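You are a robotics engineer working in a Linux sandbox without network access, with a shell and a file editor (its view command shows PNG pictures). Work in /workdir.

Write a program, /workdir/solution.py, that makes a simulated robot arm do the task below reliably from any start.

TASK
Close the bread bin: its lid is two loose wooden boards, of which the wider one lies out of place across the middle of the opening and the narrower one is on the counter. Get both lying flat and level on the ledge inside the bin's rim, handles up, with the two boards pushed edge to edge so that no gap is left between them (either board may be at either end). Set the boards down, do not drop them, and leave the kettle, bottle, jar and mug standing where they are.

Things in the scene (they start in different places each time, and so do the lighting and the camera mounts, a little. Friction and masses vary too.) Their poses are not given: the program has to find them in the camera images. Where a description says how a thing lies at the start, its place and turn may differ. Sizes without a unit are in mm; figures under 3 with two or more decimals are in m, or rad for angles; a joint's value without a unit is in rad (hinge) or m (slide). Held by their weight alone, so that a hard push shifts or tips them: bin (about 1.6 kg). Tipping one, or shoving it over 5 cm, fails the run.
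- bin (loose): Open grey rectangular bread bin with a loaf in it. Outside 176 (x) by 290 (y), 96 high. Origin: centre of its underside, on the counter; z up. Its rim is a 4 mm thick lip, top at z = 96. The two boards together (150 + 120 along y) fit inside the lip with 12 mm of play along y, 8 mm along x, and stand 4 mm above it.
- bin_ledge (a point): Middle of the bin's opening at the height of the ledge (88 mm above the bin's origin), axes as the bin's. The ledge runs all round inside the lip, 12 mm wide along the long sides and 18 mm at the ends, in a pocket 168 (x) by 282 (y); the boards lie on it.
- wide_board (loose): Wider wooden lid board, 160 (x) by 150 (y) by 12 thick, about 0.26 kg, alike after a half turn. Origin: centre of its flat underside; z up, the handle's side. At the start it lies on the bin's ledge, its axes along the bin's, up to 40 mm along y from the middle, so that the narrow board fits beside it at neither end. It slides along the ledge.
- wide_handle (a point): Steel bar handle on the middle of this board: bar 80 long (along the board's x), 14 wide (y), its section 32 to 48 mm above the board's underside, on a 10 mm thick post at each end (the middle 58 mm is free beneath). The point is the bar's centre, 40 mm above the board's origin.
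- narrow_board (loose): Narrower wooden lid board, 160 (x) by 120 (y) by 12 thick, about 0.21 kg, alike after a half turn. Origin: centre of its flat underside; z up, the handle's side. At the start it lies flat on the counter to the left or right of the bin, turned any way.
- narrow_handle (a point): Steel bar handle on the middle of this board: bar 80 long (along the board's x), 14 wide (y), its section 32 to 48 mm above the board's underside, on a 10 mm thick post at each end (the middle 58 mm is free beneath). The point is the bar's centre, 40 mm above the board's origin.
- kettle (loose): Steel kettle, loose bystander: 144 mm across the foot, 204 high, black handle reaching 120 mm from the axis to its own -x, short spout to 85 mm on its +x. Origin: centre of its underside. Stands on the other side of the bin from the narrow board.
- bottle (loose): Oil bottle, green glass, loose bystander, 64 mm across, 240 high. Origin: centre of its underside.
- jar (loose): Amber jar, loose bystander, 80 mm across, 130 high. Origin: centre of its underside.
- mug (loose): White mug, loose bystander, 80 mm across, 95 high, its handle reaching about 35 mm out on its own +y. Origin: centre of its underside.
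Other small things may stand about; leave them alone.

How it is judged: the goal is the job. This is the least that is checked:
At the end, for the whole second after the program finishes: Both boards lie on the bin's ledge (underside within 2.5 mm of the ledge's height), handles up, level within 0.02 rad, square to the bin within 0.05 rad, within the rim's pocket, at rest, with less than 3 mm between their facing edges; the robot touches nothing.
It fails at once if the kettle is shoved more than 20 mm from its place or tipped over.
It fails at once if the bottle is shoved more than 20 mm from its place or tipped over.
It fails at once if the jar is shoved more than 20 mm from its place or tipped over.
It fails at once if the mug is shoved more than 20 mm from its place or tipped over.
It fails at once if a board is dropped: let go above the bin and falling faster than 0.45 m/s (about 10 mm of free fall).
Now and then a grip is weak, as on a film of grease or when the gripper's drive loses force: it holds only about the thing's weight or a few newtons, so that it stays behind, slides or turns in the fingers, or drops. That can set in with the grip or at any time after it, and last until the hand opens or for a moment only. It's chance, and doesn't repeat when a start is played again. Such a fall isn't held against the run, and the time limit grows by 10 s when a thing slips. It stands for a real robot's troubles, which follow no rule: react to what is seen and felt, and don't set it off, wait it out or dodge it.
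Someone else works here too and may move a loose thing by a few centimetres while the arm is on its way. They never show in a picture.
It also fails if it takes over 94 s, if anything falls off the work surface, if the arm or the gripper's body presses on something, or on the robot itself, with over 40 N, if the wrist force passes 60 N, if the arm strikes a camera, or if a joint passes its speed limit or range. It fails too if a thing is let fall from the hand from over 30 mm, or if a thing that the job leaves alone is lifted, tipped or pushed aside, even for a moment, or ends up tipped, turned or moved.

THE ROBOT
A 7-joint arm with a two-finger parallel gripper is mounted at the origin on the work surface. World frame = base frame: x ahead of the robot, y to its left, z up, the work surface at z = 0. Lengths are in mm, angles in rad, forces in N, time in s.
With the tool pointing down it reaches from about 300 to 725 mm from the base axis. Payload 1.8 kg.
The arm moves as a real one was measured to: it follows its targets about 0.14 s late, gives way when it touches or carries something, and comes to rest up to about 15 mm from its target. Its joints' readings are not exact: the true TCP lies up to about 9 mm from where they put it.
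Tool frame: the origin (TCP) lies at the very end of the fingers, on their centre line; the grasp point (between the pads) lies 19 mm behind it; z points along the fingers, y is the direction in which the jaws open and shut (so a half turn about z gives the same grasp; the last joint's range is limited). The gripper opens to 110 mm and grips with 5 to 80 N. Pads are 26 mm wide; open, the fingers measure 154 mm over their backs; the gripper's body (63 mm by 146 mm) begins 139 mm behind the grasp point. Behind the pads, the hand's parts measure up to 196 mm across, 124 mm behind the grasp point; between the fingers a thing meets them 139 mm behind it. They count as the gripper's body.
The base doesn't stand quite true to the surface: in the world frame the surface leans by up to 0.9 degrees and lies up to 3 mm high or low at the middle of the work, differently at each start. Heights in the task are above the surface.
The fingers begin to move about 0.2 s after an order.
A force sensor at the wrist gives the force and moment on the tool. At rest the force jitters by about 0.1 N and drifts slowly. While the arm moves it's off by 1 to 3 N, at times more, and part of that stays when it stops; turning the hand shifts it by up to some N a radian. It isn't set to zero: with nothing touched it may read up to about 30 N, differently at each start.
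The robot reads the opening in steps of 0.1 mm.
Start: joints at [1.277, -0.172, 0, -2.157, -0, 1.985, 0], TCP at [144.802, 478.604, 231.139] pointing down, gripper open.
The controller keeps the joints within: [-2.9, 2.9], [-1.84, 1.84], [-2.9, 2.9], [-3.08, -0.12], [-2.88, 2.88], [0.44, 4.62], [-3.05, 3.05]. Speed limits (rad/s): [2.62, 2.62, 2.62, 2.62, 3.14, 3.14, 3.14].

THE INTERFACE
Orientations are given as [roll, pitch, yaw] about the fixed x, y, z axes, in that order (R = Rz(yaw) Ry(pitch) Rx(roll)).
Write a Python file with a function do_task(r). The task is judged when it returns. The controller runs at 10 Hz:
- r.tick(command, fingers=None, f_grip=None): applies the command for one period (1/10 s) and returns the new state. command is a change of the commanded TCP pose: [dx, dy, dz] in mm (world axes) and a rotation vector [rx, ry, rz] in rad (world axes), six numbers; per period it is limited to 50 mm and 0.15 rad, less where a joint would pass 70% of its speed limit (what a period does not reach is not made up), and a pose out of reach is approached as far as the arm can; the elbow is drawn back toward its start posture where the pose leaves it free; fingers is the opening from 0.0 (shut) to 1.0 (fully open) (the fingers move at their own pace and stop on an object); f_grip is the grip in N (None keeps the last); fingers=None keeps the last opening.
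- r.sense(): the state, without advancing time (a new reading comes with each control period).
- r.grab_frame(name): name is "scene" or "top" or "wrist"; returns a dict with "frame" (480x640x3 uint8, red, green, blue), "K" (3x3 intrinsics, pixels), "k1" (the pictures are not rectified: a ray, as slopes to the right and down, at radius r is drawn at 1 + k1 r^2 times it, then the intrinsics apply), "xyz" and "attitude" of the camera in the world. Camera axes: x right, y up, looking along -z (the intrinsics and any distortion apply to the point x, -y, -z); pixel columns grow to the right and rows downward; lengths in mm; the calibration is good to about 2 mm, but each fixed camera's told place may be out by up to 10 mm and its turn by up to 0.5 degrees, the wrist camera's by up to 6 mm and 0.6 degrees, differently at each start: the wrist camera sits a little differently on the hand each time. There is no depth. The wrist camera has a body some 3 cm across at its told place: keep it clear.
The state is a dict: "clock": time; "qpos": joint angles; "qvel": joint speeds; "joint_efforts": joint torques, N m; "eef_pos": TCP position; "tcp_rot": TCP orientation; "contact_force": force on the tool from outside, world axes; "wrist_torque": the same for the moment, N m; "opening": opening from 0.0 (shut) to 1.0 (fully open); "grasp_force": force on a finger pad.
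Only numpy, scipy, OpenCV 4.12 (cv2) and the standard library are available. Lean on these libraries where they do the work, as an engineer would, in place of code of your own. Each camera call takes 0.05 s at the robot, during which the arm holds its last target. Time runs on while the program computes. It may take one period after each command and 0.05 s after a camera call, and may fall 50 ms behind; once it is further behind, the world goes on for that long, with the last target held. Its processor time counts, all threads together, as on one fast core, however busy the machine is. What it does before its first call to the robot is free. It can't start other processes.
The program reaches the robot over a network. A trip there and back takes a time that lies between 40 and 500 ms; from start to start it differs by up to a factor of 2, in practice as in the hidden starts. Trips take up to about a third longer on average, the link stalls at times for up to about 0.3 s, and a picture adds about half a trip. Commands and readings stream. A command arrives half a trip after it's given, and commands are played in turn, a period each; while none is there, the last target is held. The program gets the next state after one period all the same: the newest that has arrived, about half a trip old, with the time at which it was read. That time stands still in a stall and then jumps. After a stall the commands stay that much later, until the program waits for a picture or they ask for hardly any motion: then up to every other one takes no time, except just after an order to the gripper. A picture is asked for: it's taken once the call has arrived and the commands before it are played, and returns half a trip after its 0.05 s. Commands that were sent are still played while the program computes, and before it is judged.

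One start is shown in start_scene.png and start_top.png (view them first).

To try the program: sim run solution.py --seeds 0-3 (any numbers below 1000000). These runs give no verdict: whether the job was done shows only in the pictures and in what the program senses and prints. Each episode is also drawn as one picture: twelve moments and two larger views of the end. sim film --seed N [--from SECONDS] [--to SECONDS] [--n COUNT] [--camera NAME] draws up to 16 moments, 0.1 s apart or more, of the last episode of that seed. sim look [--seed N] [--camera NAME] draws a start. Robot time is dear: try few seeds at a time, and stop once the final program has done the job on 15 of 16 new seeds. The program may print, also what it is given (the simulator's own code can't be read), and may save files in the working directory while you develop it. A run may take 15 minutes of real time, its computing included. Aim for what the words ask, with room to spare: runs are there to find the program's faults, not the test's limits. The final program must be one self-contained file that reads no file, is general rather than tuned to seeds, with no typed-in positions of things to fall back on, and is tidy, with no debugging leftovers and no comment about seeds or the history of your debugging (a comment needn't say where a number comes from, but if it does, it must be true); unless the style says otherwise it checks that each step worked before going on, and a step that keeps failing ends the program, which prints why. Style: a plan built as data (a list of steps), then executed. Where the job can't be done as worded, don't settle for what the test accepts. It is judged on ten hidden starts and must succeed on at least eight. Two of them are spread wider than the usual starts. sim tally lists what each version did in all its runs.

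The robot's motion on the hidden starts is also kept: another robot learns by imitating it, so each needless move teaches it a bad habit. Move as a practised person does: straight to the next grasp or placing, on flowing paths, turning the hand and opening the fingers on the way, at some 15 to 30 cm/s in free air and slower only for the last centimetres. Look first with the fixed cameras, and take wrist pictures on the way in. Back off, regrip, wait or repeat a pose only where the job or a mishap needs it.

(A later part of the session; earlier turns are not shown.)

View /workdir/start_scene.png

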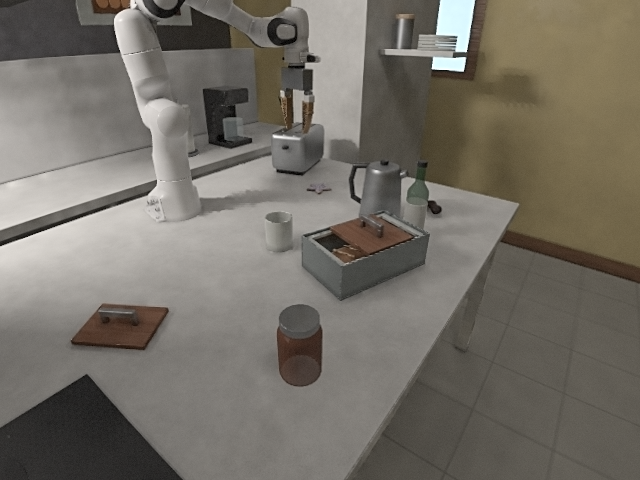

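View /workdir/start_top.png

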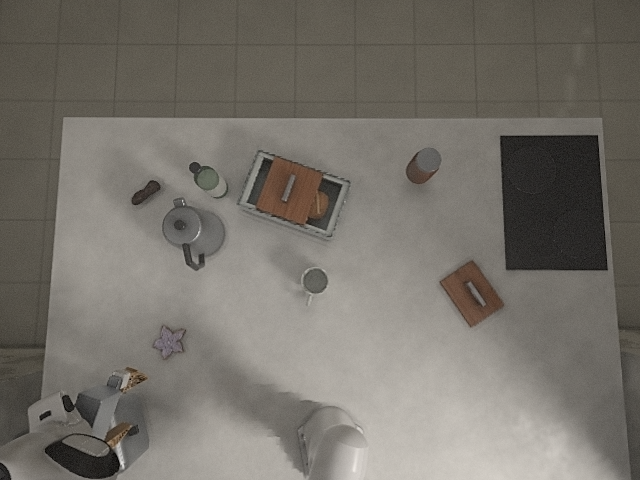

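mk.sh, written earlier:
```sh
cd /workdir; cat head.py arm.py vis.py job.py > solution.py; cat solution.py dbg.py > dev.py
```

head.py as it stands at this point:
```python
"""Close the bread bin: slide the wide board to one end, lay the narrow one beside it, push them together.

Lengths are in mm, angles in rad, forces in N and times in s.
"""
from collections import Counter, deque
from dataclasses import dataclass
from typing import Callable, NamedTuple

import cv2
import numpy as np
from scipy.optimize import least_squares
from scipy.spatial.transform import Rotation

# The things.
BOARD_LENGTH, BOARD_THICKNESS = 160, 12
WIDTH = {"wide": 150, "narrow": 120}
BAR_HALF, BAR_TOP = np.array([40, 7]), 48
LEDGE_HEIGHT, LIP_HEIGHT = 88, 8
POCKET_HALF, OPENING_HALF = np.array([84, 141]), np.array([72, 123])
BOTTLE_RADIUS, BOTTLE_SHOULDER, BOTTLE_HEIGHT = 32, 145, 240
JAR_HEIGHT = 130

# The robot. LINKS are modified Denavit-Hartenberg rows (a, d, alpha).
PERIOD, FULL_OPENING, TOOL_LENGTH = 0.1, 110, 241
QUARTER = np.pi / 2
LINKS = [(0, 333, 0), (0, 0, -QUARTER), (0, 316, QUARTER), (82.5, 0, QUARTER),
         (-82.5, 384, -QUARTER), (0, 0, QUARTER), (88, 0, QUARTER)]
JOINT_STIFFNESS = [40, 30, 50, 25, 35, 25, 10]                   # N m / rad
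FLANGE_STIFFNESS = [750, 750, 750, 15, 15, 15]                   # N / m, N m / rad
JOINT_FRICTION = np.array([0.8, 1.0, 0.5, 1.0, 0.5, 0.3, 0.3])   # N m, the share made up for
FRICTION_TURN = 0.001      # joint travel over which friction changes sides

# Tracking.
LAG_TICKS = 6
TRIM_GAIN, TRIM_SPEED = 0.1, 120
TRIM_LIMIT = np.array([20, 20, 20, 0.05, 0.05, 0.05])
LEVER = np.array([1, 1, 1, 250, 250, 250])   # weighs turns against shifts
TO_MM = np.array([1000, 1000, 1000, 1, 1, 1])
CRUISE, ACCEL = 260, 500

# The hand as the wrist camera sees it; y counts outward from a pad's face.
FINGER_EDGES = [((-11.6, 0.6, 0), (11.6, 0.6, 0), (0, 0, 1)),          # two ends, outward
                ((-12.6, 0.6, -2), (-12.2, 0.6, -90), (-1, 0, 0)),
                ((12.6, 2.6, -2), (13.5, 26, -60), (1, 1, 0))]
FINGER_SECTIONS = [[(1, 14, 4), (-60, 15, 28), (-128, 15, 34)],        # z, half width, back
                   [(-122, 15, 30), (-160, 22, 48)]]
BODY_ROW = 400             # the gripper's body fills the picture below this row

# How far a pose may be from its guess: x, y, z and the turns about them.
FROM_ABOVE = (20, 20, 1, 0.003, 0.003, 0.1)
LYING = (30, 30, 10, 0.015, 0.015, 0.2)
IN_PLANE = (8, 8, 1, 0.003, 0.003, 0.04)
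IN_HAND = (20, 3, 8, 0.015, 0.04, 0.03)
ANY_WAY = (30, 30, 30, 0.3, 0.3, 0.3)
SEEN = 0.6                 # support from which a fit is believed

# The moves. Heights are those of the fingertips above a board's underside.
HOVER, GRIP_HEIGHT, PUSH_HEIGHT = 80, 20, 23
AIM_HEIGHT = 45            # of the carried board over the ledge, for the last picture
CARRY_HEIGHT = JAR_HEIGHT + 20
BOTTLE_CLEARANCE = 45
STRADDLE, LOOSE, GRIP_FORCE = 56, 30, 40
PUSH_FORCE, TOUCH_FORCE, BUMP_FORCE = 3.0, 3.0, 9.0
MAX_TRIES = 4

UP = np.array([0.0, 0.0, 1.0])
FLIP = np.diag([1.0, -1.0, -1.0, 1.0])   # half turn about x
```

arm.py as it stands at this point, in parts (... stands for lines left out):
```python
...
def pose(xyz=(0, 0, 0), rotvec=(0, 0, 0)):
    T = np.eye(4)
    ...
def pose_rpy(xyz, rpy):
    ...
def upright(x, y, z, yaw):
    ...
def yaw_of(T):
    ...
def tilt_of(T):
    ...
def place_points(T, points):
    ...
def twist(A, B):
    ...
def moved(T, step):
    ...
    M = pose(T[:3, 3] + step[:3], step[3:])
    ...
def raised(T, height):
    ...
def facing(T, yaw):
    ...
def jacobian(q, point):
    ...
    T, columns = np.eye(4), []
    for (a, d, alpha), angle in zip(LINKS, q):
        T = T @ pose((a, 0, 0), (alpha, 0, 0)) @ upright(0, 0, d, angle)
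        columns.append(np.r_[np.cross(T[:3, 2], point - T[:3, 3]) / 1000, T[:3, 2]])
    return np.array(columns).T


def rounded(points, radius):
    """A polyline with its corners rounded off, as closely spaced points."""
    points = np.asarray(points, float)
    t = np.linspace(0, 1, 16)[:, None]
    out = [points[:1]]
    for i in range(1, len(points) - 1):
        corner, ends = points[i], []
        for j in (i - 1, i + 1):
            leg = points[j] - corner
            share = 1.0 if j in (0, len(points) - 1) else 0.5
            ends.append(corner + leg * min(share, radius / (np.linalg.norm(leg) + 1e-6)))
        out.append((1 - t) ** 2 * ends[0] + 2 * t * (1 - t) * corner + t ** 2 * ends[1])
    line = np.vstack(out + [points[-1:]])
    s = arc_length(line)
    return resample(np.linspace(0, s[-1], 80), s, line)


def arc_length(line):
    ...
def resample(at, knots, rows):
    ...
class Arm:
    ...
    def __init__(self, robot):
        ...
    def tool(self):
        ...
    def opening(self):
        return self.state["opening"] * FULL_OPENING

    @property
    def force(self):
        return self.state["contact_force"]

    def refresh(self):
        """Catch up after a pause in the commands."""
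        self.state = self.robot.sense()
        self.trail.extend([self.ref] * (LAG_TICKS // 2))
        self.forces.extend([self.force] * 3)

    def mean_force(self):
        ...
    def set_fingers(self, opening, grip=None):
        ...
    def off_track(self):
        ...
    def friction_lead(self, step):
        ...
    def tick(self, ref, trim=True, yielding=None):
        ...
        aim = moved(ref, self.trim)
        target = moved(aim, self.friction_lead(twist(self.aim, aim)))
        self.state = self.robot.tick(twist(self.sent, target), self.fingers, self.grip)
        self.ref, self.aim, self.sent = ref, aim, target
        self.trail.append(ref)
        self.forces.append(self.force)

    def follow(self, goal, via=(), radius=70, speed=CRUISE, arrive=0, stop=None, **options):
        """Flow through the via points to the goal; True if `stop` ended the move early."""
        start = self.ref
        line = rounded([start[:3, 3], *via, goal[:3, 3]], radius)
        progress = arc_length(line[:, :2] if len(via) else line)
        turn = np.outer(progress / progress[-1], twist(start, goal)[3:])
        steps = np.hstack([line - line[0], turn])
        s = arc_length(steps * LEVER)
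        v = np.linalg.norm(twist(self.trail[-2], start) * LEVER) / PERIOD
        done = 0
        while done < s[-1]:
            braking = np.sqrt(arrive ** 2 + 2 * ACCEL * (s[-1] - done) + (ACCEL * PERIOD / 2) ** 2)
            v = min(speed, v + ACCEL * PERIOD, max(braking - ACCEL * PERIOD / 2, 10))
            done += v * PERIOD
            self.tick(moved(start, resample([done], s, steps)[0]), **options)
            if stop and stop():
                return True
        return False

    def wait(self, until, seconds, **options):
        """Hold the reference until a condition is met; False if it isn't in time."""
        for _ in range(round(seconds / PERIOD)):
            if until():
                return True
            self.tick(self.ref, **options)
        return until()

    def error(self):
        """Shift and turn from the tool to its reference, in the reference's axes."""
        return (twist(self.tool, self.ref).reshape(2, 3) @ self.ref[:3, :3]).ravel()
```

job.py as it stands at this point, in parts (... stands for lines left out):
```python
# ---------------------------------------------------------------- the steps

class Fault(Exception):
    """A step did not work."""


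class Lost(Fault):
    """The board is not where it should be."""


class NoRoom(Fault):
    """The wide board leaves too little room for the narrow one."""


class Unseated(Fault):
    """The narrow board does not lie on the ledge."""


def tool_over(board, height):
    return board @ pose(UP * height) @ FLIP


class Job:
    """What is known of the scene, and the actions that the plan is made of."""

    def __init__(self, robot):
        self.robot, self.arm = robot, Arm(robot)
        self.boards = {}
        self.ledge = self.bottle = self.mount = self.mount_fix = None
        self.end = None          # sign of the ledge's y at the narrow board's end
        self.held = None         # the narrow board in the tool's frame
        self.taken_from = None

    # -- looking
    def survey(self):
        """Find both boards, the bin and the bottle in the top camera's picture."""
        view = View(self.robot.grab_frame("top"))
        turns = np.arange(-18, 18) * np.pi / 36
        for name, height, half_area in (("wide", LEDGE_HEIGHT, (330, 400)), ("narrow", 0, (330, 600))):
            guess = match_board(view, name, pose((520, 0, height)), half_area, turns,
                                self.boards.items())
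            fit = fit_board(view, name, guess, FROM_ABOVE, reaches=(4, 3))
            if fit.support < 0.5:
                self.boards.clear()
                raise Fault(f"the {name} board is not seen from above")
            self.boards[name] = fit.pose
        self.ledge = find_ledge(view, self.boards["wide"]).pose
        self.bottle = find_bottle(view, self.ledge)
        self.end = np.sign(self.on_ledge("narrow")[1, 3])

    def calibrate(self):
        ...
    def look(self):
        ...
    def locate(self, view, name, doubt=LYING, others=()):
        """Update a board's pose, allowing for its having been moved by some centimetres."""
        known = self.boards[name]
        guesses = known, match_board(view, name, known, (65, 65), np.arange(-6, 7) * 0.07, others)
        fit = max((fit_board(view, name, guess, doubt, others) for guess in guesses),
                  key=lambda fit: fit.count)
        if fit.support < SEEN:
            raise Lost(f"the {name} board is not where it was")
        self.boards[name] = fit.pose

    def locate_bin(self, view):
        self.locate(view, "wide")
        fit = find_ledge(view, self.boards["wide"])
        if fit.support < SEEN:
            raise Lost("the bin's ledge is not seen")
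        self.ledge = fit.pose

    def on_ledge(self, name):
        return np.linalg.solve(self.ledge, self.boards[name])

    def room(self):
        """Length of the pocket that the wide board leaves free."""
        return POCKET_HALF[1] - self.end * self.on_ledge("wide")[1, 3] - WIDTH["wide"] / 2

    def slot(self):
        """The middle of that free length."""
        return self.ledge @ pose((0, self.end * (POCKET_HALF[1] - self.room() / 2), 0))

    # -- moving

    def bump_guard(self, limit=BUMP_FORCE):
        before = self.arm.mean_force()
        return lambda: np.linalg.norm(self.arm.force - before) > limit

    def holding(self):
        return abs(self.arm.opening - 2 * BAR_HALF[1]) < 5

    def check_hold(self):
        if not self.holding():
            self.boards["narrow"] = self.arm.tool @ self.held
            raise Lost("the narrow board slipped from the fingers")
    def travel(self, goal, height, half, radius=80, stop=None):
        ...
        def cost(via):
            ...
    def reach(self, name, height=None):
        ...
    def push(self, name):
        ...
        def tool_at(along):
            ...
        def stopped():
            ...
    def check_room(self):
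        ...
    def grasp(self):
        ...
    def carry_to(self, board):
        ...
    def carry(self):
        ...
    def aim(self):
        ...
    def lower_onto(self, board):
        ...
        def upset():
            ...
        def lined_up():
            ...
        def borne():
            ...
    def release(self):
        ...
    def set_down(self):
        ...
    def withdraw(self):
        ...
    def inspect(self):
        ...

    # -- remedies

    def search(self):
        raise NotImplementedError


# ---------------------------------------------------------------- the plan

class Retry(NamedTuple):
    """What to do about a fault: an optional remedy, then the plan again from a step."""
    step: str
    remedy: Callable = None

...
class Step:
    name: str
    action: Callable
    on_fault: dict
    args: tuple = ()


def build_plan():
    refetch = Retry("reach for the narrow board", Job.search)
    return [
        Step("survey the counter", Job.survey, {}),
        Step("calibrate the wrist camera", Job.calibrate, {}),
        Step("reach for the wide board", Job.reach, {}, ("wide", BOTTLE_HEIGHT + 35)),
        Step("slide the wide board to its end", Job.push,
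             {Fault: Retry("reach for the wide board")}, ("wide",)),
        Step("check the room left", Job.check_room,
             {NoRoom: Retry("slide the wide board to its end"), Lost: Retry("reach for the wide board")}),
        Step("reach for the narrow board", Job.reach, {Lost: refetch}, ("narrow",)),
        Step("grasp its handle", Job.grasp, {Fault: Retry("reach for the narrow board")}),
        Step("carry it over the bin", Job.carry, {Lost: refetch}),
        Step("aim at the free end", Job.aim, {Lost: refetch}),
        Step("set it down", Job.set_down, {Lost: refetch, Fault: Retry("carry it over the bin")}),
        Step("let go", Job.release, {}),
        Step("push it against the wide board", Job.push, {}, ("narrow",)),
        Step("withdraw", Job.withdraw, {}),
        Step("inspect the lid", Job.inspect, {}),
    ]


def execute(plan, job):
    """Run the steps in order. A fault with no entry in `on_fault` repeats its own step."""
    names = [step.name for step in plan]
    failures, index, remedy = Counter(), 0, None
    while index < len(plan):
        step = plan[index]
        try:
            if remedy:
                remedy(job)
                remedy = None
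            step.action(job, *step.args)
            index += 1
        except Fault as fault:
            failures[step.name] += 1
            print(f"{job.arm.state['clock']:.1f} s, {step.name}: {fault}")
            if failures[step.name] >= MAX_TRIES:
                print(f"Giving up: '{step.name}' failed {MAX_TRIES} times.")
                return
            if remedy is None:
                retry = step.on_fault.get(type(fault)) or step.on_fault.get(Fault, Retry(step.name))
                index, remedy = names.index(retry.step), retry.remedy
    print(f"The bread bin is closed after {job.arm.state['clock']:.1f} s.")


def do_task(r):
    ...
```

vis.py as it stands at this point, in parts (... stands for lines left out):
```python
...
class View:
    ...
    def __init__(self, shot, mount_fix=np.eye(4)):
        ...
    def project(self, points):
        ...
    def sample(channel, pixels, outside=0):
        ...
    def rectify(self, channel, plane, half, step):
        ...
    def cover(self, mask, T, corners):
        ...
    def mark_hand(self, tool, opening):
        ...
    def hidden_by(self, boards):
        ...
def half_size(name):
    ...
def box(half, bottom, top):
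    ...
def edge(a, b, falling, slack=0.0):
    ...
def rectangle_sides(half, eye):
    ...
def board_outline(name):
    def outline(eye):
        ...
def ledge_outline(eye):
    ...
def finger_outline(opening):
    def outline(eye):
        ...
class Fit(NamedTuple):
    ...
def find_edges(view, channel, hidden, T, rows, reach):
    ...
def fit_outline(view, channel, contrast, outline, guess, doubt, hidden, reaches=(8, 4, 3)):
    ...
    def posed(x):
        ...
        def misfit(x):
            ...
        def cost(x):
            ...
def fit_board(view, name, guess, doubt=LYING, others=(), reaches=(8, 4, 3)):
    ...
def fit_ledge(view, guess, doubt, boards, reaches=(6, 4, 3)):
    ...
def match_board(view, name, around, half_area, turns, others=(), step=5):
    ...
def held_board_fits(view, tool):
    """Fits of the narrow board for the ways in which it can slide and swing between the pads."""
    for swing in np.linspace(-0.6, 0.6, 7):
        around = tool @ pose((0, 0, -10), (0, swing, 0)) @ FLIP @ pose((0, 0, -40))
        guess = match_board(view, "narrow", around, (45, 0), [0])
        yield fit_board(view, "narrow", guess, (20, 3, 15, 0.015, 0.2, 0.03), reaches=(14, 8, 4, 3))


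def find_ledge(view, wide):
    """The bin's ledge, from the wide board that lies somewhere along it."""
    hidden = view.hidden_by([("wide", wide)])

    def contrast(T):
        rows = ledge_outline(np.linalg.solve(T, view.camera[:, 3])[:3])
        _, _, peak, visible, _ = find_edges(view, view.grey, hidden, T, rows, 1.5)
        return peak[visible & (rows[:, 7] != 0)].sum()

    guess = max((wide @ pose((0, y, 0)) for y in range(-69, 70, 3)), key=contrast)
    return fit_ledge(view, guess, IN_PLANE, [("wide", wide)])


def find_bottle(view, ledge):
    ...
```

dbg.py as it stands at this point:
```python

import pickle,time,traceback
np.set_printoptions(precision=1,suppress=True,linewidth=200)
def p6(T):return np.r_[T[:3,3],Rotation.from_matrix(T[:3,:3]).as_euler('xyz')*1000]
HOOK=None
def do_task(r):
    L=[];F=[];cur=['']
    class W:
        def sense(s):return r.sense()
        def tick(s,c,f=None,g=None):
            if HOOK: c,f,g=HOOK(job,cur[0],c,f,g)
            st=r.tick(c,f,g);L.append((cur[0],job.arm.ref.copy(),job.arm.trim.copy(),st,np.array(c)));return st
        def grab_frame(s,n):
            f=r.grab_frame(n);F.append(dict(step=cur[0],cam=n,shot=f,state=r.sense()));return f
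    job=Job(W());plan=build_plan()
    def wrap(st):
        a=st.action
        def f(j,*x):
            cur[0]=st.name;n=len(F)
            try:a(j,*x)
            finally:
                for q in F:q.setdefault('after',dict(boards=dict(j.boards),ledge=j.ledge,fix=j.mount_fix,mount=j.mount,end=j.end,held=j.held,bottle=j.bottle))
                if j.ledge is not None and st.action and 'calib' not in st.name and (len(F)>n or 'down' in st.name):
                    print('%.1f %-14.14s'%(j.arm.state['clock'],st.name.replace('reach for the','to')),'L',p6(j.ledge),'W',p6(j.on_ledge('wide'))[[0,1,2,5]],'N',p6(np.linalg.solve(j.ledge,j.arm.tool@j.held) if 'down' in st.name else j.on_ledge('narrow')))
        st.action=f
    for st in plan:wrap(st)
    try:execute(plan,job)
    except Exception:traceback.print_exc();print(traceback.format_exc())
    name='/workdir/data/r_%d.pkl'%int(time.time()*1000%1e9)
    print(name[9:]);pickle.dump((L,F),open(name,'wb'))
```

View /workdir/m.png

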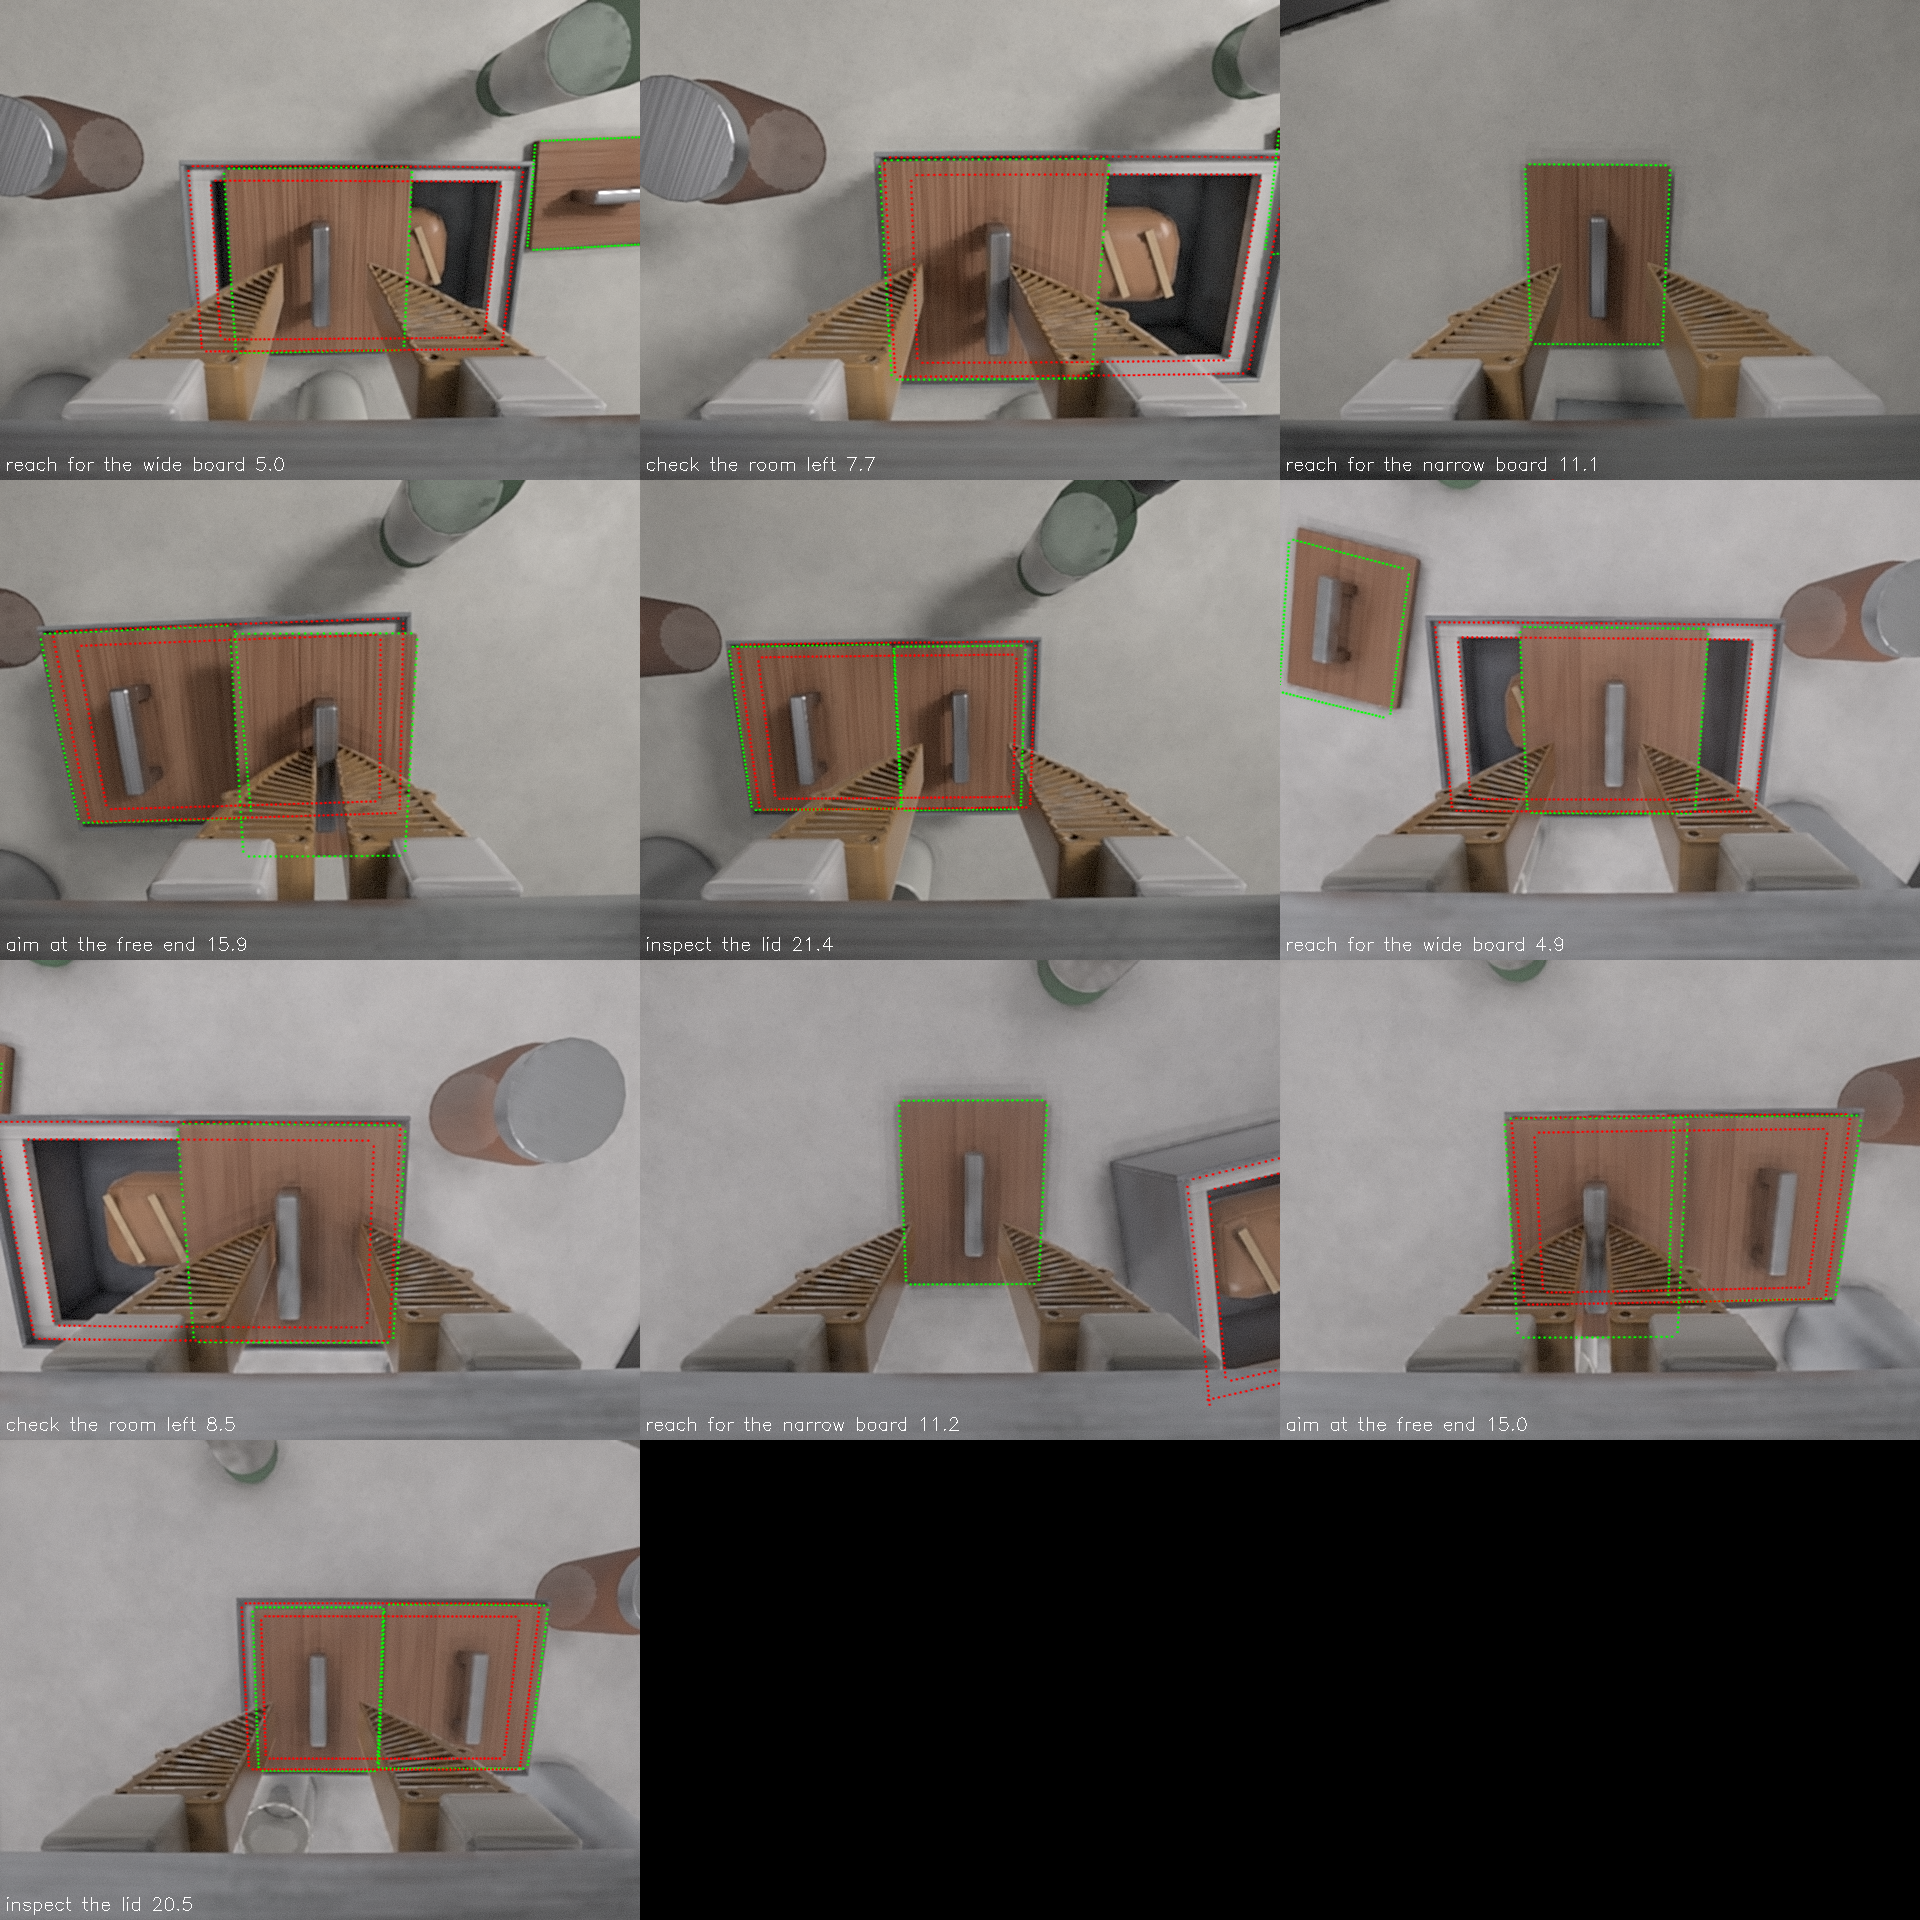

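```bash
cd /workdir; python3 - <<'E'
def sub(f,a,b):
    s=open(f).read();assert s.count(a)==1,(f,a,s.count(a));open(f,'w').write(s.replace(a,b))
def between(f,a,b,new):
    s=open(f).read();i=s.index(a);j=s.index(b,i);open(f,'w').write(s[:i]+new+s[j:])
sub('head.py','250, 250, 250','200, 200, 200')
sub('head.py','HOVER, GRIP_HEIGHT, PUSH_HEIGHT = 80, 20, 23','HOVER, GRIP_HEIGHT, LOOK_HEIGHT = 80, 21, 110')
sub('head.py','IN_HAND = (20, 3, 8,','IN_HAND = (20, 2, 8,')
sub('head.py','MAX_TRIES = 4','CREEP = 14                 # speed at which a contact is felt for\nMAX_GAP, MAX_TRIES = 2.0, 4')
between('arm.py','def rounded(','    points = np.asarray','''def rounded(points, radius):
    """A polyline with its corners rounded off, as evenly spaced points."""
''')
between('arm.py','    def follow(','        steps = np.hstack','''    def move(self, goal, via=(), radius=20, **options):
        """Flow past the via points to the goal."""
        line = rounded([self.ref[:3, 3], *via, goal[:3, 3]], radius)
        return self.follow(line, arc_length(line), goal, **options)

    def follow(self, line, progress, goal, speed=CRUISE, arrive=0, stop=None, **options):
        """Run along a line, turning to the goal in step with `progress`; True if stopped early."""
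        start = self.ref
        turn = np.outer(progress / progress[-1], twist(start, goal)[3:])
''')
sub('arm.py','''    def error(self):''','''    def settle(self, seconds=0.2):
        self.wait(lambda: False, seconds)

    def error(self):''')
sub('arm.py','''    def refresh(self):''','''    def bump_guard(self, limit=BUMP_FORCE):
        """A test of whether the force has changed by more than the limit from now."""
        before = self.mean_force()
        return lambda: np.linalg.norm(self.force - before) > limit

    def refresh(self):''')
sub('vis.py','''def find_ledge(view, wide):
    """The bin's ledge, from the wide board that lies somewhere along it."""
    hidden = view.hidden_by([("wide", wide)])
''','''def fallen_board_fits(view, below, others):
    """Fits of the narrow board lying flat on the counter or the bin, then leaning any way."""
    planes = [(0, (0, 0, 0)), (LEDGE_HEIGHT + LIP_HEIGHT, (0, 0, 0))]
    planes += [(60, tilt * np.array([np.cos(way), np.sin(way), 0]))
               for tilt in (0.35, 0.75) for way in np.arange(8) * np.pi / 4]
    for height, lean in planes:
        around = pose(below + UP * height, lean)
        guess = match_board(view, "narrow", around, (170, 170), HALF_TURN[::2], others, step=6)
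        yield fit_board(view, "narrow", guess, ANY_WAY, others, reaches=(16, 10, 6, 4, 3))


def shows_handle(view, board):
    bar = np.linspace((-30, 0, BAR_TOP), (30, 0, BAR_TOP), 13)
    return view.sample(view.wood, view.project(place_points(board, bar))[None]).mean() < 0.5


def find_ledge(view, wide):
    """The bin's ledge, from the wide board that lies somewhere along it."""
    hidden = view.hidden_by([("wide", wide)])
''')
sub('head.py','FLIP = np','HALF_TURN = np.arange(-18, 18) * np.pi / 36   # the turns in which a board is sought\nFLIP = np')
between('job.py','class Lost(','def tool_over','''class Lost(Fault):
    """A board is not where it should be."""


class NoRoom(Fault):
    """The wide board leaves too little room for the narrow one."""


class Unseated(Fault):
    """The narrow board does not lie on the ledge."""


''')
sub('job.py','''        turns = np.arange(-18, 18) * np.pi / 36
        for name, height, half_area in (("wide", LEDGE_HEIGHT, (330, 400)), ("narrow", 0, (330, 600))):
            guess = match_board(view, name, pose((520, 0, height)), half_area, turns,
                                self.boards.items())
            fit = fit_board(view, name, guess, FROM_ABOVE, reaches=(4, 3))
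            if fit.support < 0.5:
                self.boards.clear()
''','''        self.boards = {}
        for name, height in (("wide", LEDGE_HEIGHT), ("narrow", 0)):
            guess = match_board(view, name, pose((*WORKSPACE_MIDDLE, height)), WORKSPACE_HALF,
                                HALF_TURN, self.boards.items())
            fit = fit_board(view, name, guess, FROM_ABOVE, reaches=(4, 3))
            if fit.support < 0.5:
''')
sub('head.py','QUARTER = np.pi / 2','WORKSPACE_MIDDLE, WORKSPACE_HALF = (500, 0), (340, 640)          # where things are sought\nQUARTER = np.pi / 2')
between('job.py','    def on_ledge(','# ---------------------------------------------------------------- the plan','''    def locate_held(self):
        """Take a picture and update how the narrow board sits in the hand."""
        view, tool = self.look()
        self.check_hold()
        fit = fit_board(view, "narrow", tool @ self.held, IN_HAND)
        if fit.support < SEEN:
            fit = max([fit, *held_board_fits(view, tool)], key=lambda fit: fit.count)
        if fit.support < 0.5:
            raise Fault("the board is not seen in the hand")
        self.held, self.boards["narrow"] = np.linalg.solve(tool, fit.pose), fit.pose
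        return view

    # -- what is known

    def on_ledge(self, name):
        return np.linalg.solve(self.ledge, self.boards[name])

    def counter_height(self):
        return self.ledge[2, 3] - LEDGE_HEIGHT

    def room(self):
        """Length of the pocket that the wide board leaves free."""
        return POCKET_HALF[1] - self.end * self.on_ledge("wide")[1, 3] - WIDTH["wide"] / 2

    def slot(self):
        """The middle of that free length."""
        return self.ledge @ pose((0, self.end * (POCKET_HALF[1] - self.room() / 2), 0))

    def gaps(self):
        """Distance of the narrow board's two inner corners from the wide board's edge."""
        between = np.linalg.solve(self.boards["wide"], self.boards["narrow"])
        corners = place_points(between, box(half_size("narrow"), 0, 0)[:4])
        return np.sort(self.end * corners[:, 1])[:2] - WIDTH["wide"] / 2

    def seated(self):
        """Whether the narrow board lies in the pocket, level and beside the wide one."""
        board = self.on_ledge("narrow")
        corners = place_points(board, box(half_size("narrow"), 0, 0))
        return ((np.abs(corners[:, :2]) < POCKET_HALF + 2.5).all() and self.gaps().min() > -3
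                and corners[:, 2].max() < LIP_HEIGHT - 2)

    def holding(self):
        return abs(self.arm.opening - 2 * BAR_HALF[1]) < 5

    def check_hold(self):
        if not self.holding():
            self.boards["narrow"] = self.arm.tool @ self.held
            raise Lost("the narrow board slipped from the fingers")

    def check_room(self):
        if self.room() < WIDTH["narrow"] + 8:
            raise NoRoom(f"the wide board leaves only {self.room():.0f} mm")

    # -- moving

    def travel(self, goal, height, half, radius, stop=None):
        """Arc over to the goal at a height, swerving to keep a rectangle clear of the bottle."""
        start, end = self.arm.ref[:3, 3], goal[:3, 3]
        span = np.linalg.norm((end - start)[:2])
        near = span < 50
        height = max(start[2], end[2], 0 if near else height)
        line = rounded([start, (*start[:2], height), (*end[:2], height), end], radius)
        progress = arc_length(line[:, :2])
        share = progress / progress[-1]
        swerve = np.outer(np.sin(np.pi * share), np.cross(UP, end - start) / (span + 1e-6))
        yaws = yaw_of(self.arm.ref) + share * twist(self.arm.ref, goal)[5]

        def cost(route):
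            offset = (self.bottle - route[:, :2]) @ (1, 1j) * np.exp(-1j * yaws)
            outside = np.abs([offset.real, offset.imag]).T - half
            gap = np.linalg.norm(outside.clip(0), axis=1) - BOTTLE_RADIUS
            return arc_length(route)[-1] + ((BOTTLE_CLEARANCE - gap).clip(0) ** 2).mean()

        if not near and height < BOTTLE_HEIGHT + 20:
            line = min((line + size * swerve for size in range(-150, 151, 10)), key=cost)
        return self.arm.follow(line, progress, goal, stop=stop)

    def hover_over(self, name, height):
        """Bring the open fingers over a board's handle and take a picture."""
        self.arm.set_fingers(STRADDLE)
        self.travel(tool_over(self.boards[name], HOVER), height, FINGERS_HALF, 130)
        return self.look()[0]

    def reach_wide(self):
        self.locate_bin(self.hover_over("wide", BOTTLE_HEIGHT + 35))

    def reach_narrow(self):
        """Take the half turn that needs less turning to the bin, if the last joint allows it."""
        board = self.boards["narrow"]
        bearing = np.arctan2(board[1, 3], board[0, 3])
        yaw = np.clip(yaw_of(self.ledge), bearing - 0.9, bearing + 0.9)
        self.boards["narrow"] = facing(board, yaw)
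        view = self.hover_over("narrow", self.ledge[2, 3] + HOVER)
        self.locate(view, "narrow", ANY_WAY if tilt_of(board) > 0.05 else LYING,
                    [("wide", self.boards["wide"])])

    def push(self, name):
        """Slide a board along the ledge with one finger on its handle, until it is stopped."""
        arm = self.arm
        direction = -self.end * self.ledge[:3, 1]
        across, along = self.on_ledge(name)[:2, 3] * (1, -self.end)
        if name == "wide":
            home = POCKET_HALF[1] - WIDTH["wide"] / 2
        else:
            home = -self.end * self.on_ledge("wide")[1, 3] - sum(WIDTH.values()) / 2
        slack = arm.fingers * FULL_OPENING / 2 - BAR_HALF[1]

        def board_at(position):
            return self.ledge @ pose((across, -self.end * position, 0))

        def tool_at(position):
            return tool_over(board_at(position + slack), GRIP_HEIGHT)

        def to_go():
            return twist(arm.tool, goal)[:3] @ direction

        def stopped():
            return (before - arm.force) @ direction > PUSH_FORCE or to_go() < -2

        goal, before, bumped = tool_at(home), arm.mean_force(), arm.bump_guard()
        from_above = arm.ref[2, 3] > goal[2, 3] + 20
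        via = [tool_at(along - 14)[:3, 3]] if from_above else []
        blocked = arm.move(goal, via, speed=130, arrive=CREEP, stop=bumped)
        if not blocked:
            arm.move(tool_at(home + 20), speed=CREEP, stop=stopped, yielding=direction)
        short = max(to_go(), 0)
        arm.set_fingers(STRADDLE)
        arm.move(tool_at(home - short - 6) if not blocked else arm.tool, trim=False)
        self.boards[name] = board_at(home - short)
        if blocked:
            raise Fault(f"the hand met something {short:.0f} mm before the end")

    def confirm_room(self):
        self.locate_bin(self.look()[0])
        self.check_room()

    def grasp(self):
        """Come down round the narrow board's handle and close on it."""
        arm, board = self.arm, self.boards["narrow"]
        bumped = arm.bump_guard(6)
        arm.move(tool_over(board, GRIP_HEIGHT), [tool_over(board, BAR_TOP + 8)[:3, 3]],
                 speed=120, stop=bumped)
        arm.wait(lambda: bumped() or (np.abs(arm.error()[:3]) < (6, 4, 13)).all(), 1.5)
        if bumped():
            raise Fault("a finger met something on the way to the handle")
        arm.set_fingers(0, GRIP_FORCE)
        arm.wait(lambda: arm.opening < 2 * BAR_HALF[1] + 1, 1.5)
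        arm.tick(arm.ref, trim=False)
        if not self.holding():
            raise Fault("the fingers did not close on the handle")
        # The pads centre and square the bar; only its place and lean between them are free.
        seen = np.linalg.solve(arm.tool, board)
        self.held = pose((seen[0, 3], 0, seen[2, 3]), (0, -np.arcsin(seen[2, 0]), 0)) @ FLIP
        if tilt_of(board) < 0.05 and board[2, 3] < self.counter_height() + 20:
            self.taken_from = board

    def carry_to(self, board):
        """Lift the held board over whatever may stand about and bring it above a place."""
        arm = self.arm
        goal, bumped = raised(board, AIM_HEIGHT) @ np.linalg.inv(self.held), arm.bump_guard()
        droop = BOARD_LENGTH / 2 * np.sin(tilt_of(arm.ref @ self.held))
        height = self.counter_height() + CARRY_HEIGHT + self.held[2, 3] + droop
        stopped = self.travel(goal, height, half_size("narrow"), 80,
                              stop=lambda: bumped() or not self.holding())
        self.check_hold()
        if stopped:
            raise Fault("the carried board met something")

    def carry(self):
        self.carry_to(self.slot())

    def aim(self):
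        """See in one picture how the board sits in the hand and where the bin now is."""
        self.arm.settle()
        view = self.locate_held()
        wide, on_ledge = self.boards["wide"], self.on_ledge("wide")
        self.locate(view, "wide", IN_PLANE, [("narrow", self.boards["narrow"])])
        carried_along = self.boards["wide"] @ np.linalg.inv(on_ledge)
        if np.linalg.norm(twist(wide, self.boards["wide"])[:2]) < 8:
            self.ledge = carried_along
            return
        # Either the whole bin was moved or the wide board alone.
        fits = [(fit_ledge(view, guess, IN_PLANE, self.boards.items()).count, guess)
                for guess in (carried_along, self.ledge)]
        self.ledge = max(fits, key=lambda fit: fit[0])[1]
        self.check_room()
        raise Fault("the bin has been moved")

    def lower_onto(self, board):
        """Lower the held board until it is borne; returns how much too high it stopped."""
        arm = self.arm
        goal, bumped = board @ np.linalg.inv(self.held), arm.bump_guard(6)
        gate = raised(goal, LIP_HEIGHT + 7)

        def upset():
            return bumped() or not self.holding()

        def lined_up():
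            return (np.abs(np.delete(arm.error(), 2)) < (1.5, 2.5, 0.02, 0.02, 0.012)).all()

        def borne():
            return (arm.force - before)[2] > TOUCH_FORCE or upset()

        arm.move(gate, [raised(gate, 15)[:3, 3]], speed=70, arrive=25, stop=upset)
        arm.wait(lambda: upset() or lined_up(), 3)
        before = arm.mean_force()
        if not (upset() or arm.move(goal, speed=35, arrive=CREEP, stop=borne, yielding=UP)):
            arm.move(raised(goal, -15), speed=CREEP, stop=borne, yielding=UP)
        self.check_hold()
        self.boards["narrow"] = board
        return arm.tool[2, 3] - goal[2, 3]

    def set_down(self):
        if self.lower_onto(self.slot()) > LIP_HEIGHT / 2:
            # Stopped high: caught on the rim, or down already after sliding in the fingers.
            self.locate_held()
            if not self.seated():
                raise Unseated("the board was stopped above the ledge")

    def release(self):
        """Open a little, and take the pressure off so that the hand stays where it is."""
        arm = self.arm
        arm.set_fingers(LOOSE)
        arm.tick(raised(arm.ref, max(arm.tool[2, 3] - arm.ref[2, 3], 0)), trim=False)
        if not arm.wait(lambda: arm.opening > 2 * BAR_HALF[1] + 3, 2, trim=False):
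            raise Fault("the fingers did not open")

    def withdraw(self):
        self.arm.set_fingers(STRADDLE)
        self.arm.move(raised(self.arm.ref, self.ledge[2, 3] + LOOK_HEIGHT - self.arm.ref[2, 3]))
        self.arm.settle()

    def inspect(self):
        """Check that the narrow board lies in the pocket and against the wide one."""
        view, _ = self.look()
        on_ledge = self.on_ledge("wide")
        self.locate(view, "wide", IN_PLANE, [("narrow", self.boards["narrow"])])
        self.ledge = self.boards["wide"] @ np.linalg.inv(on_ledge)
        x, y = self.on_ledge("narrow")[:2, 3]
        self.boards["narrow"] = self.ledge @ pose((x, y, 0))
        self.locate(view, "narrow", ON_LEDGE, [("wide", self.boards["wide"])])
        if not self.seated():
            raise Unseated("the narrow board does not lie in the pocket")
        if self.gaps().max() > MAX_GAP:
            raise Fault(f"a gap of {self.gaps().max():.1f} mm is left")

    # -- remedies

    def search(self):
        """Find the narrow board after a fall, from over where it was lost and then higher."""
        arm, lost = self.arm, self.boards["narrow"]
        below = np.r_[lost[:2, 3], self.counter_height()]
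        arm.set_fingers(STRADDLE)
        for height in (max(lost[2, 3] + HOVER, arm.ref[2, 3]), BOTTLE_HEIGHT + 70):
            goal = upright(*below[:2], height, yaw_of(arm.ref)) @ FLIP
            self.travel(goal, height, FINGERS_HALF, 80)
            arm.settle()
            view, _ = self.look()
            best = Fit(lost, 0.0, 0)
            for fit in fallen_board_fits(view, below, [("wide", self.boards["wide"])]):
                if fit.support * fit.count > best.support * best.count:
                    best = fit
                if best.support > 0.9 and best.count > 80:
                    break
            if best.support > SEEN and best.count > 60 and shows_handle(view, best.pose):
                self.boards["narrow"] = best.pose
                return
        raise Lost("the narrow board is not seen lying handle up")

    def put_back(self):
        """Return the held board to the counter, to free the hand."""
        self.carry_to(self.taken_from)
        self.lower_onto(self.taken_from)
        self.release()


''')
between('job.py','def build_plan','def execute','''def build_plan():
    reach_wide, slide = "reach for the wide board", "slide it to its end"
    reach_narrow, carry = "reach for the narrow board", "carry it over the bin"
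    close_up, withdraw = "push it against the wide board", "withdraw"
    fetch_again = Retry(reach_narrow, Job.search)
    return [
        Step("survey the counter", Job.survey, {}),
        Step("calibrate the wrist camera", Job.calibrate, {}),
        Step(reach_wide, Job.reach_wide, {}),
        Step(slide, Job.push, {Fault: Retry(reach_wide)}, ("wide",)),
        Step("check the room left", Job.confirm_room, {Fault: Retry(reach_wide)}),
        Step(reach_narrow, Job.reach_narrow, {Lost: fetch_again}),
        Step("grasp its handle", Job.grasp, {Fault: Retry(reach_narrow)}),
        Step(carry, Job.carry, {Lost: fetch_again}),
        Step("aim at the free end", Job.aim,
             {Lost: fetch_again, NoRoom: Retry(reach_wide, Job.put_back), Fault: Retry(carry)}),
        Step("set it down", Job.set_down, {Lost: Retry(withdraw), Fault: Retry(carry)}),
        Step("let go", Job.release, {}),
        Step(close_up, Job.push, {Fault: Retry(withdraw)}, ("narrow",)),
        Step(withdraw, Job.withdraw, {}),
        Step("inspect the lid", Job.inspect,
             {Lost: fetch_again, Unseated: fetch_again, Fault: Retry(close_up)}),
    ]


''')
sub('job.py','''            raise Lost(f"the {name} board is not where it was")''','''            raise (Lost if name == "narrow" else Fault)(f"the {name} board is not where it was")''')
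sub('job.py','''raise Lost("the bin's''','''raise Fault("the bin's''')
sub('job.py','"""A board is not where it should be."""','"""The narrow board is not where it should be."""')
sub('head.py','IN_HAND =','ON_LEDGE = (8, 8, 1.5, 0.015, 0.015, 0.04)\nIN_HAND =')
sub('head.py','BOTTLE_CLEARANCE = 45','BOTTLE_CLEARANCE, FINGERS_HALF = 45, (20, 55)')
sub('dbg.py',"        st.action=f","""                    if 'inspect' in st.name:print('   gaps',j.gaps())
        st.action=f""")
E
sh mk.sh; sim run dev.py --seeds 2-7
```

```text
seed 2: ran (22.96 s, 0.48 s of it while the program computed)
  peaks (forces smoothed over 0.04 s; joint_speed as a share of its limit): {'wrist_N': 5.56, 'joint_speed': 0.31}; upsets: ['narrow_board was moved 19 mm at 10.3 s']
  printed:
    0.0 survey the cou L [ 710.1  -27.    87.6    0.     0.1 -289.4] W [  2.1  19.7   0.5 -14.7] N [-128.1 -350.5  -87.6   -0.1   -0.2 -239. ]
    5.1 to wide board  L [ 704.5  -24.6   91.9    1.6   -7.  -283.1] W [  0.8  18.3   0.2 -10.3] N [-124.9 -350.5  -90.4   -3.3    6.3 -245.3]
    8.1 check the room L [ 705.2  -23.4   91.8    7.5  -12.4 -287.3] W [-1.2 66.3  0.6  0.9] N [-124.2 -352.9  -87.6  -10.4   10.1 -241.2]
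    11.0 to narrow boar L [ 705.2  -23.4   91.8    7.5  -12.4 -287.3] W [-1.2 66.3  0.6  0.9] N [-106.9 -361.7  -90.    -7.7    1.9 -239.6]
    15.7 aim at the fre L [ 705.9  -24.2   91.6    7.4  -12.8 -288.6] W [-1.2 66.3  0.6  0.9] N [  0.5 -73.9  38.8   6.2  -1.8  -1.7]
    17.5 set it down    L [ 705.9  -24.2   91.6    7.4  -12.8 -288.6] W [-1.2 66.3  0.6  0.9] N [  1.1 -77.4  -0.3  -7.1  -4.1  -2. ]
    21.5 inspect the li L [ 706.   -24.2   91.6    7.4  -12.9 -288.9] W [-1.2 66.3  0.6  0.9] N [ -0.2 -69.    0.3   2.4   2.2   1.1]
       gaps [0.3 0.3]
    The bread bin is closed after 21.5 s.
    data/r_215790591.pkl
seed 3: ran (22.03 s, 0.41 s of it while the program computed)
  peaks (forces smoothed over 0.04 s; joint_speed as a share of its limit): {'wrist_N': 4.24, 'joint_speed': 0.39}; upsets: ['narrow_board was moved 25 mm at 9.1 s']
  printed:
    0.0 survey the cou L [657.9 -90.2  87.5   0.3   0.4  57.1] W [-2.2 -6.2  0.5 -6.8] N [-142.5 -296.   -87.5   -0.4    0.3 1480. ]
    4.9 to wide board  L [661.5 -81.8  91.6   5.4 -17.5  58.6] W [-1.3 -5.4 -0.1 -4.9] N [-148.7 -304.4  -87.4   16.9    7.  1478.5]
    7.6 check the room L [661.  -81.7  91.1   8.6 -23.2  57.5] W [ 0.6 66.8  0.4 -0.4] N [-148.4 -304.9  -85.1   22.3   10.8 1479.6]
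    10.7 to narrow boar L [661.  -81.7  91.1   8.6 -23.2  57.5] W [ 0.6 66.8  0.4 -0.4] N [-154.1 -279.   -87.3   16.5   17.  1480.3]
    15.5 aim at the fre L [661.6 -82.6  91.1   8.6 -23.7  58.8] W [ 0.6 66.8  0.4 -0.4] N [ -3.7 -76.8  41.8  -6.9   7.6   2.3]
    17.4 set it down    L [661.6 -82.6  91.1   8.6 -23.7  58.8] W [ 0.6 66.8  0.4 -0.4] N [  0.5 -74.3  -0.5  -1.8  -1.    0.8]
    20.6 inspect the li L [661.6 -82.2  91.    8.6 -23.8  56.7] W [ 0.6 66.8  0.4 -0.4] N [ -1.3 -68.1   1.   -2.6   7.3   3.2]
       gaps [-0.4  0.2]
    The bread bin is closed after 20.6 s.
    data/r_215785501.pkl
seed 4: ran (22.44 s, 0.48 s of it while the program computed)
  peaks (forces smoothed over 0.04 s; joint_speed as a share of its limit): {'wrist_N': 4.39, 'joint_speed': 0.29}
  printed:
    0.0 survey the cou L [ 704.1  -73.4   87.4   -0.     0.3 -298.8] W [  3.1  -6.4   0.7 -10.3] N [-250.3  293.5  -87.4   -0.2   -0.1 1341.3]
    5.2 to wide board  L [ 717.3  -72.3   92.7    3.7    1.4 -291.5] W [ 0.7 -7.8  2.5 -6.4] N [-260.4  290.2  -94.1   -2.2    3.2 1334. ]
    7.3 check the room L [ 717.5  -71.7   95.6    2.8    0.5 -294.1] W [  4.7 -66.2   0.1   1.2] N [-261.3  288.9  -96.4   -1.1    2.6 1336.6]
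    10.5 to narrow boar L [ 717.5  -71.7   95.6    2.8    0.5 -294.1] W [  4.7 -66.2   0.1   1.2] N [-253.5  295.2  -90.4   -0.7    0.2 1343.8]
    15.1 aim at the fre L [ 717.5  -70.    95.2    2.7   -0.6 -294.4] W [  4.7 -66.2   0.1   1.2] N [ 1.5 72.5 39.8 -9.   2.5  7.8]
    17.3 set it down    L [ 717.5  -70.    95.2    2.7   -0.6 -294.4] W [  4.7 -66.2   0.1   1.2] N [-1.1 77.6 -0.6 12.3  2.7 -4.3]
    21.0 inspect the li L [ 717.3  -70.    95.1    2.7   -0.9 -294. ] W [  4.7 -66.2   0.1   1.2] N [-0.2 68.4  0.3  1.6  1.5  0.7]
       gaps [-0.5 -0.4]
    The bread bin is closed after 21.0 s.
    data/r_215788175.pkl
seed 5: ran (22.25 s, 0.39 s of it while the program computed)
  peaks (forces smoothed over 0.04 s; joint_speed as a share of its limit): {'wrist_N': 4.48, 'joint_speed': 0.41}
  printed:
    0.0 survey the cou L [ 555.1   65.2   87.2   -0.3    0.2 -156.9] W [ -2.   -9.5   0.9 -10.8] N [ -50.7 -311.1  -87.6   -0.1   -0.5 1381.1]
    4.8 to wide board  L [ 560.9   68.3   94.3    7.4   -2.7 -150.9] W [ -1.1  -9.6  -0.4 -11.3] N [ -58.2 -315.4  -92.     1.2    7.6 1375.1]
    7.6 check the room L [ 560.5   69.3   93.    16.1   -5.7 -154.6] W [ 1.6 66.7 -0.1  2.6] N [ -56.7 -317.3  -87.8    2.5   16.7 1378.8]
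    10.8 to narrow boar L [ 560.5   69.3   93.    16.1   -5.7 -154.6] W [ 1.6 66.7 -0.1  2.6] N [ -46.4 -321.1  -88.5   -0.8   12.8 1387.3]
    15.7 aim at the fre L [ 562.4   68.3   92.8   16.1   -6.1 -150.7] W [ 1.6 66.7 -0.1  2.6] N [ -5.2 -75.7  42.2  -1.2   1.1   4.2]
    17.4 set it down    L [ 562.4   68.3   92.8   16.1   -6.1 -150.7] W [ 1.6 66.7 -0.1  2.6] N [  1.1 -73.6  -0.5   3.4  -0.8  -2. ]
    20.8 inspect the li L [ 562.6   70.1   93.1   16.3   -5.9 -153.1] W [ 1.6 66.7 -0.1  2.6] N [  1.2 -68.6   0.7   6.4   3.3   2.9]
       gaps [0.4 0.4]
    The bread bin is closed after 20.8 s.
    data/r_215785460.pkl
seed 6: ran (21.65 s, 0.47 s of it while the program computed)
  peaks (forces smoothed over 0.04 s; joint_speed as a share of its limit): {'wrist_N': 4.42, 'joint_speed': 0.3}
  printed:
    0.0 survey the cou L [592.9 -58.3  87.8   0.1   0.1 -81.6] W [ 3.3 11.5  0.5 -6.3] N [ -13.5 -314.   -87.7   -0.2    0.1  560.1]
    4.8 to wide board  L [599.7 -52.1  96.1   2.4   9.3 -82.7] W [ 3.3 10.6  1.3 -3.2] N [ -18.5 -320.9  -95.5   -7.    -6.5  561.2]
    7.3 check the room L [600.2 -51.7  95.4   4.1   7.1 -86.4] W [ 1.2 66.5  0.3  2.4] N [ -18.  -321.6  -94.2   -7.3   -3.7  564.9]
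    10.2 to narrow boar L [600.2 -51.7  95.4   4.1   7.1 -86.4] W [ 1.2 66.5  0.3  2.4] N [ -11.9 -317.2  -87.6   -9.8   -4.   560.5]
    14.6 aim at the fre L [600.4 -53.1  95.6   4.1   6.5 -82.3] W [ 1.2 66.5  0.3  2.4] N [ -2.6 -70.8  43.    5.4   9.4  -0.9]
    16.6 set it down    L [600.4 -53.1  95.6   4.1   6.5 -82.3] W [ 1.2 66.5  0.3  2.4] N [ -0.  -75.7   0.3   0.2  -6.1  -3.7]
    20.1 inspect the li L [600.9 -52.7  95.7   4.2   6.4 -81.8] W [ 1.2 66.5  0.3  2.4] N [ -0.5 -68.    1.6  -1.    9.9  -3.6]
       gaps [-1. -0.]
    The bread bin is closed after 20.1 s.
    data/r_215813866.pkl
seed 7: ran (28.64 s, 0.63 s of it while the program computed)
  peaks (forces smoothed over 0.04 s; joint_speed as a share of its limit): {'wrist_N': 4.15, 'joint_speed': 0.28}
  printed:
    0.0 survey the cou L [ 709.   -61.9   87.5    0.1    0.  -187. ] W [-0.1 30.5  0.6  5.6] N [-295.8  322.   -87.6   -0.1   -0.1 -464.1]
    5.2 to wide board  L [ 714.   -57.1   94.7    5.4  -11.7 -189.3] W [-0.4 30.  -0.1  6.3] N [-301.7  315.2  -92.8  -10.     8.1 -461.8]
    8.3 check the room L [ 713.6  -63.2   94.5    9.4  -12.6 -185.7] W [ -0.4 -61.1  -0.5  -4.1] N [-301.3  321.9  -93.7  -14.     7.  -465.5]
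    8.3 s, check the room left: the wide board leaves only 127 mm
    9.5 to wide board  L [ 714.2  -57.5   94.4   10.2  -12.8 -190.9] W [  0.4 -66.8  -0.3   0.8] N [-302.5  314.5  -93.7  -14.8    6.9 -460.3]
    12.7 check the room L [ 713.8  -65.1   94.6   12.5  -13.2 -185. ] W [  0.6 -66.7  -0.2   2.6] N [-301.7  323.6  -94.7  -17.1    6.1 -466.2]
    15.9 to narrow boar L [ 713.8  -65.1   94.6   12.5  -13.2 -185. ] W [  0.6 -66.7  -0.2   2.6] N [-298.2  332.2  -87.8  -13.    10.  -465.5]
    21.1 aim at the fre L [ 713.9  -63.6   94.4   12.7  -13.3 -184.4] W [  0.6 -66.7  -0.2   2.6] N [ 0.2 72.6 39.3 -7.7 -4.7 -6.1]
    23.6 set it down    L [ 713.9  -63.6   94.4   12.7  -13.3 -184.4] W [  0.6 -66.7  -0.2   2.6] N [ 1.  74.2 -0.1 -3.7 -5.   4.2]
    27.1 inspect the li L [ 713.5  -64.    94.3   12.7  -13.5 -183.3] W [  0.6 -66.7  -0.2   2.6] N [ 0.  67.7  0.1  0.9  0.9  0.9]
       gaps [-0.6 -0.4]
    The bread bin is closed after 27.1 s.
    data/r_215822278.pkl
seed 2 drawn, picture: /workdir/pics/film_18_2.png
seed 3 drawn, picture: /workdir/pics/film_18_3.png
seed 4 drawn, picture: /workdir/pics/film_18_4.png
seed 5 drawn, picture: /workdir/pics/film_18_5.png
seed 6 drawn, picture: /workdir/pics/film_18_6.png
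seed 7 drawn, picture: /workdir/pics/film_18_7.png
6 run
```

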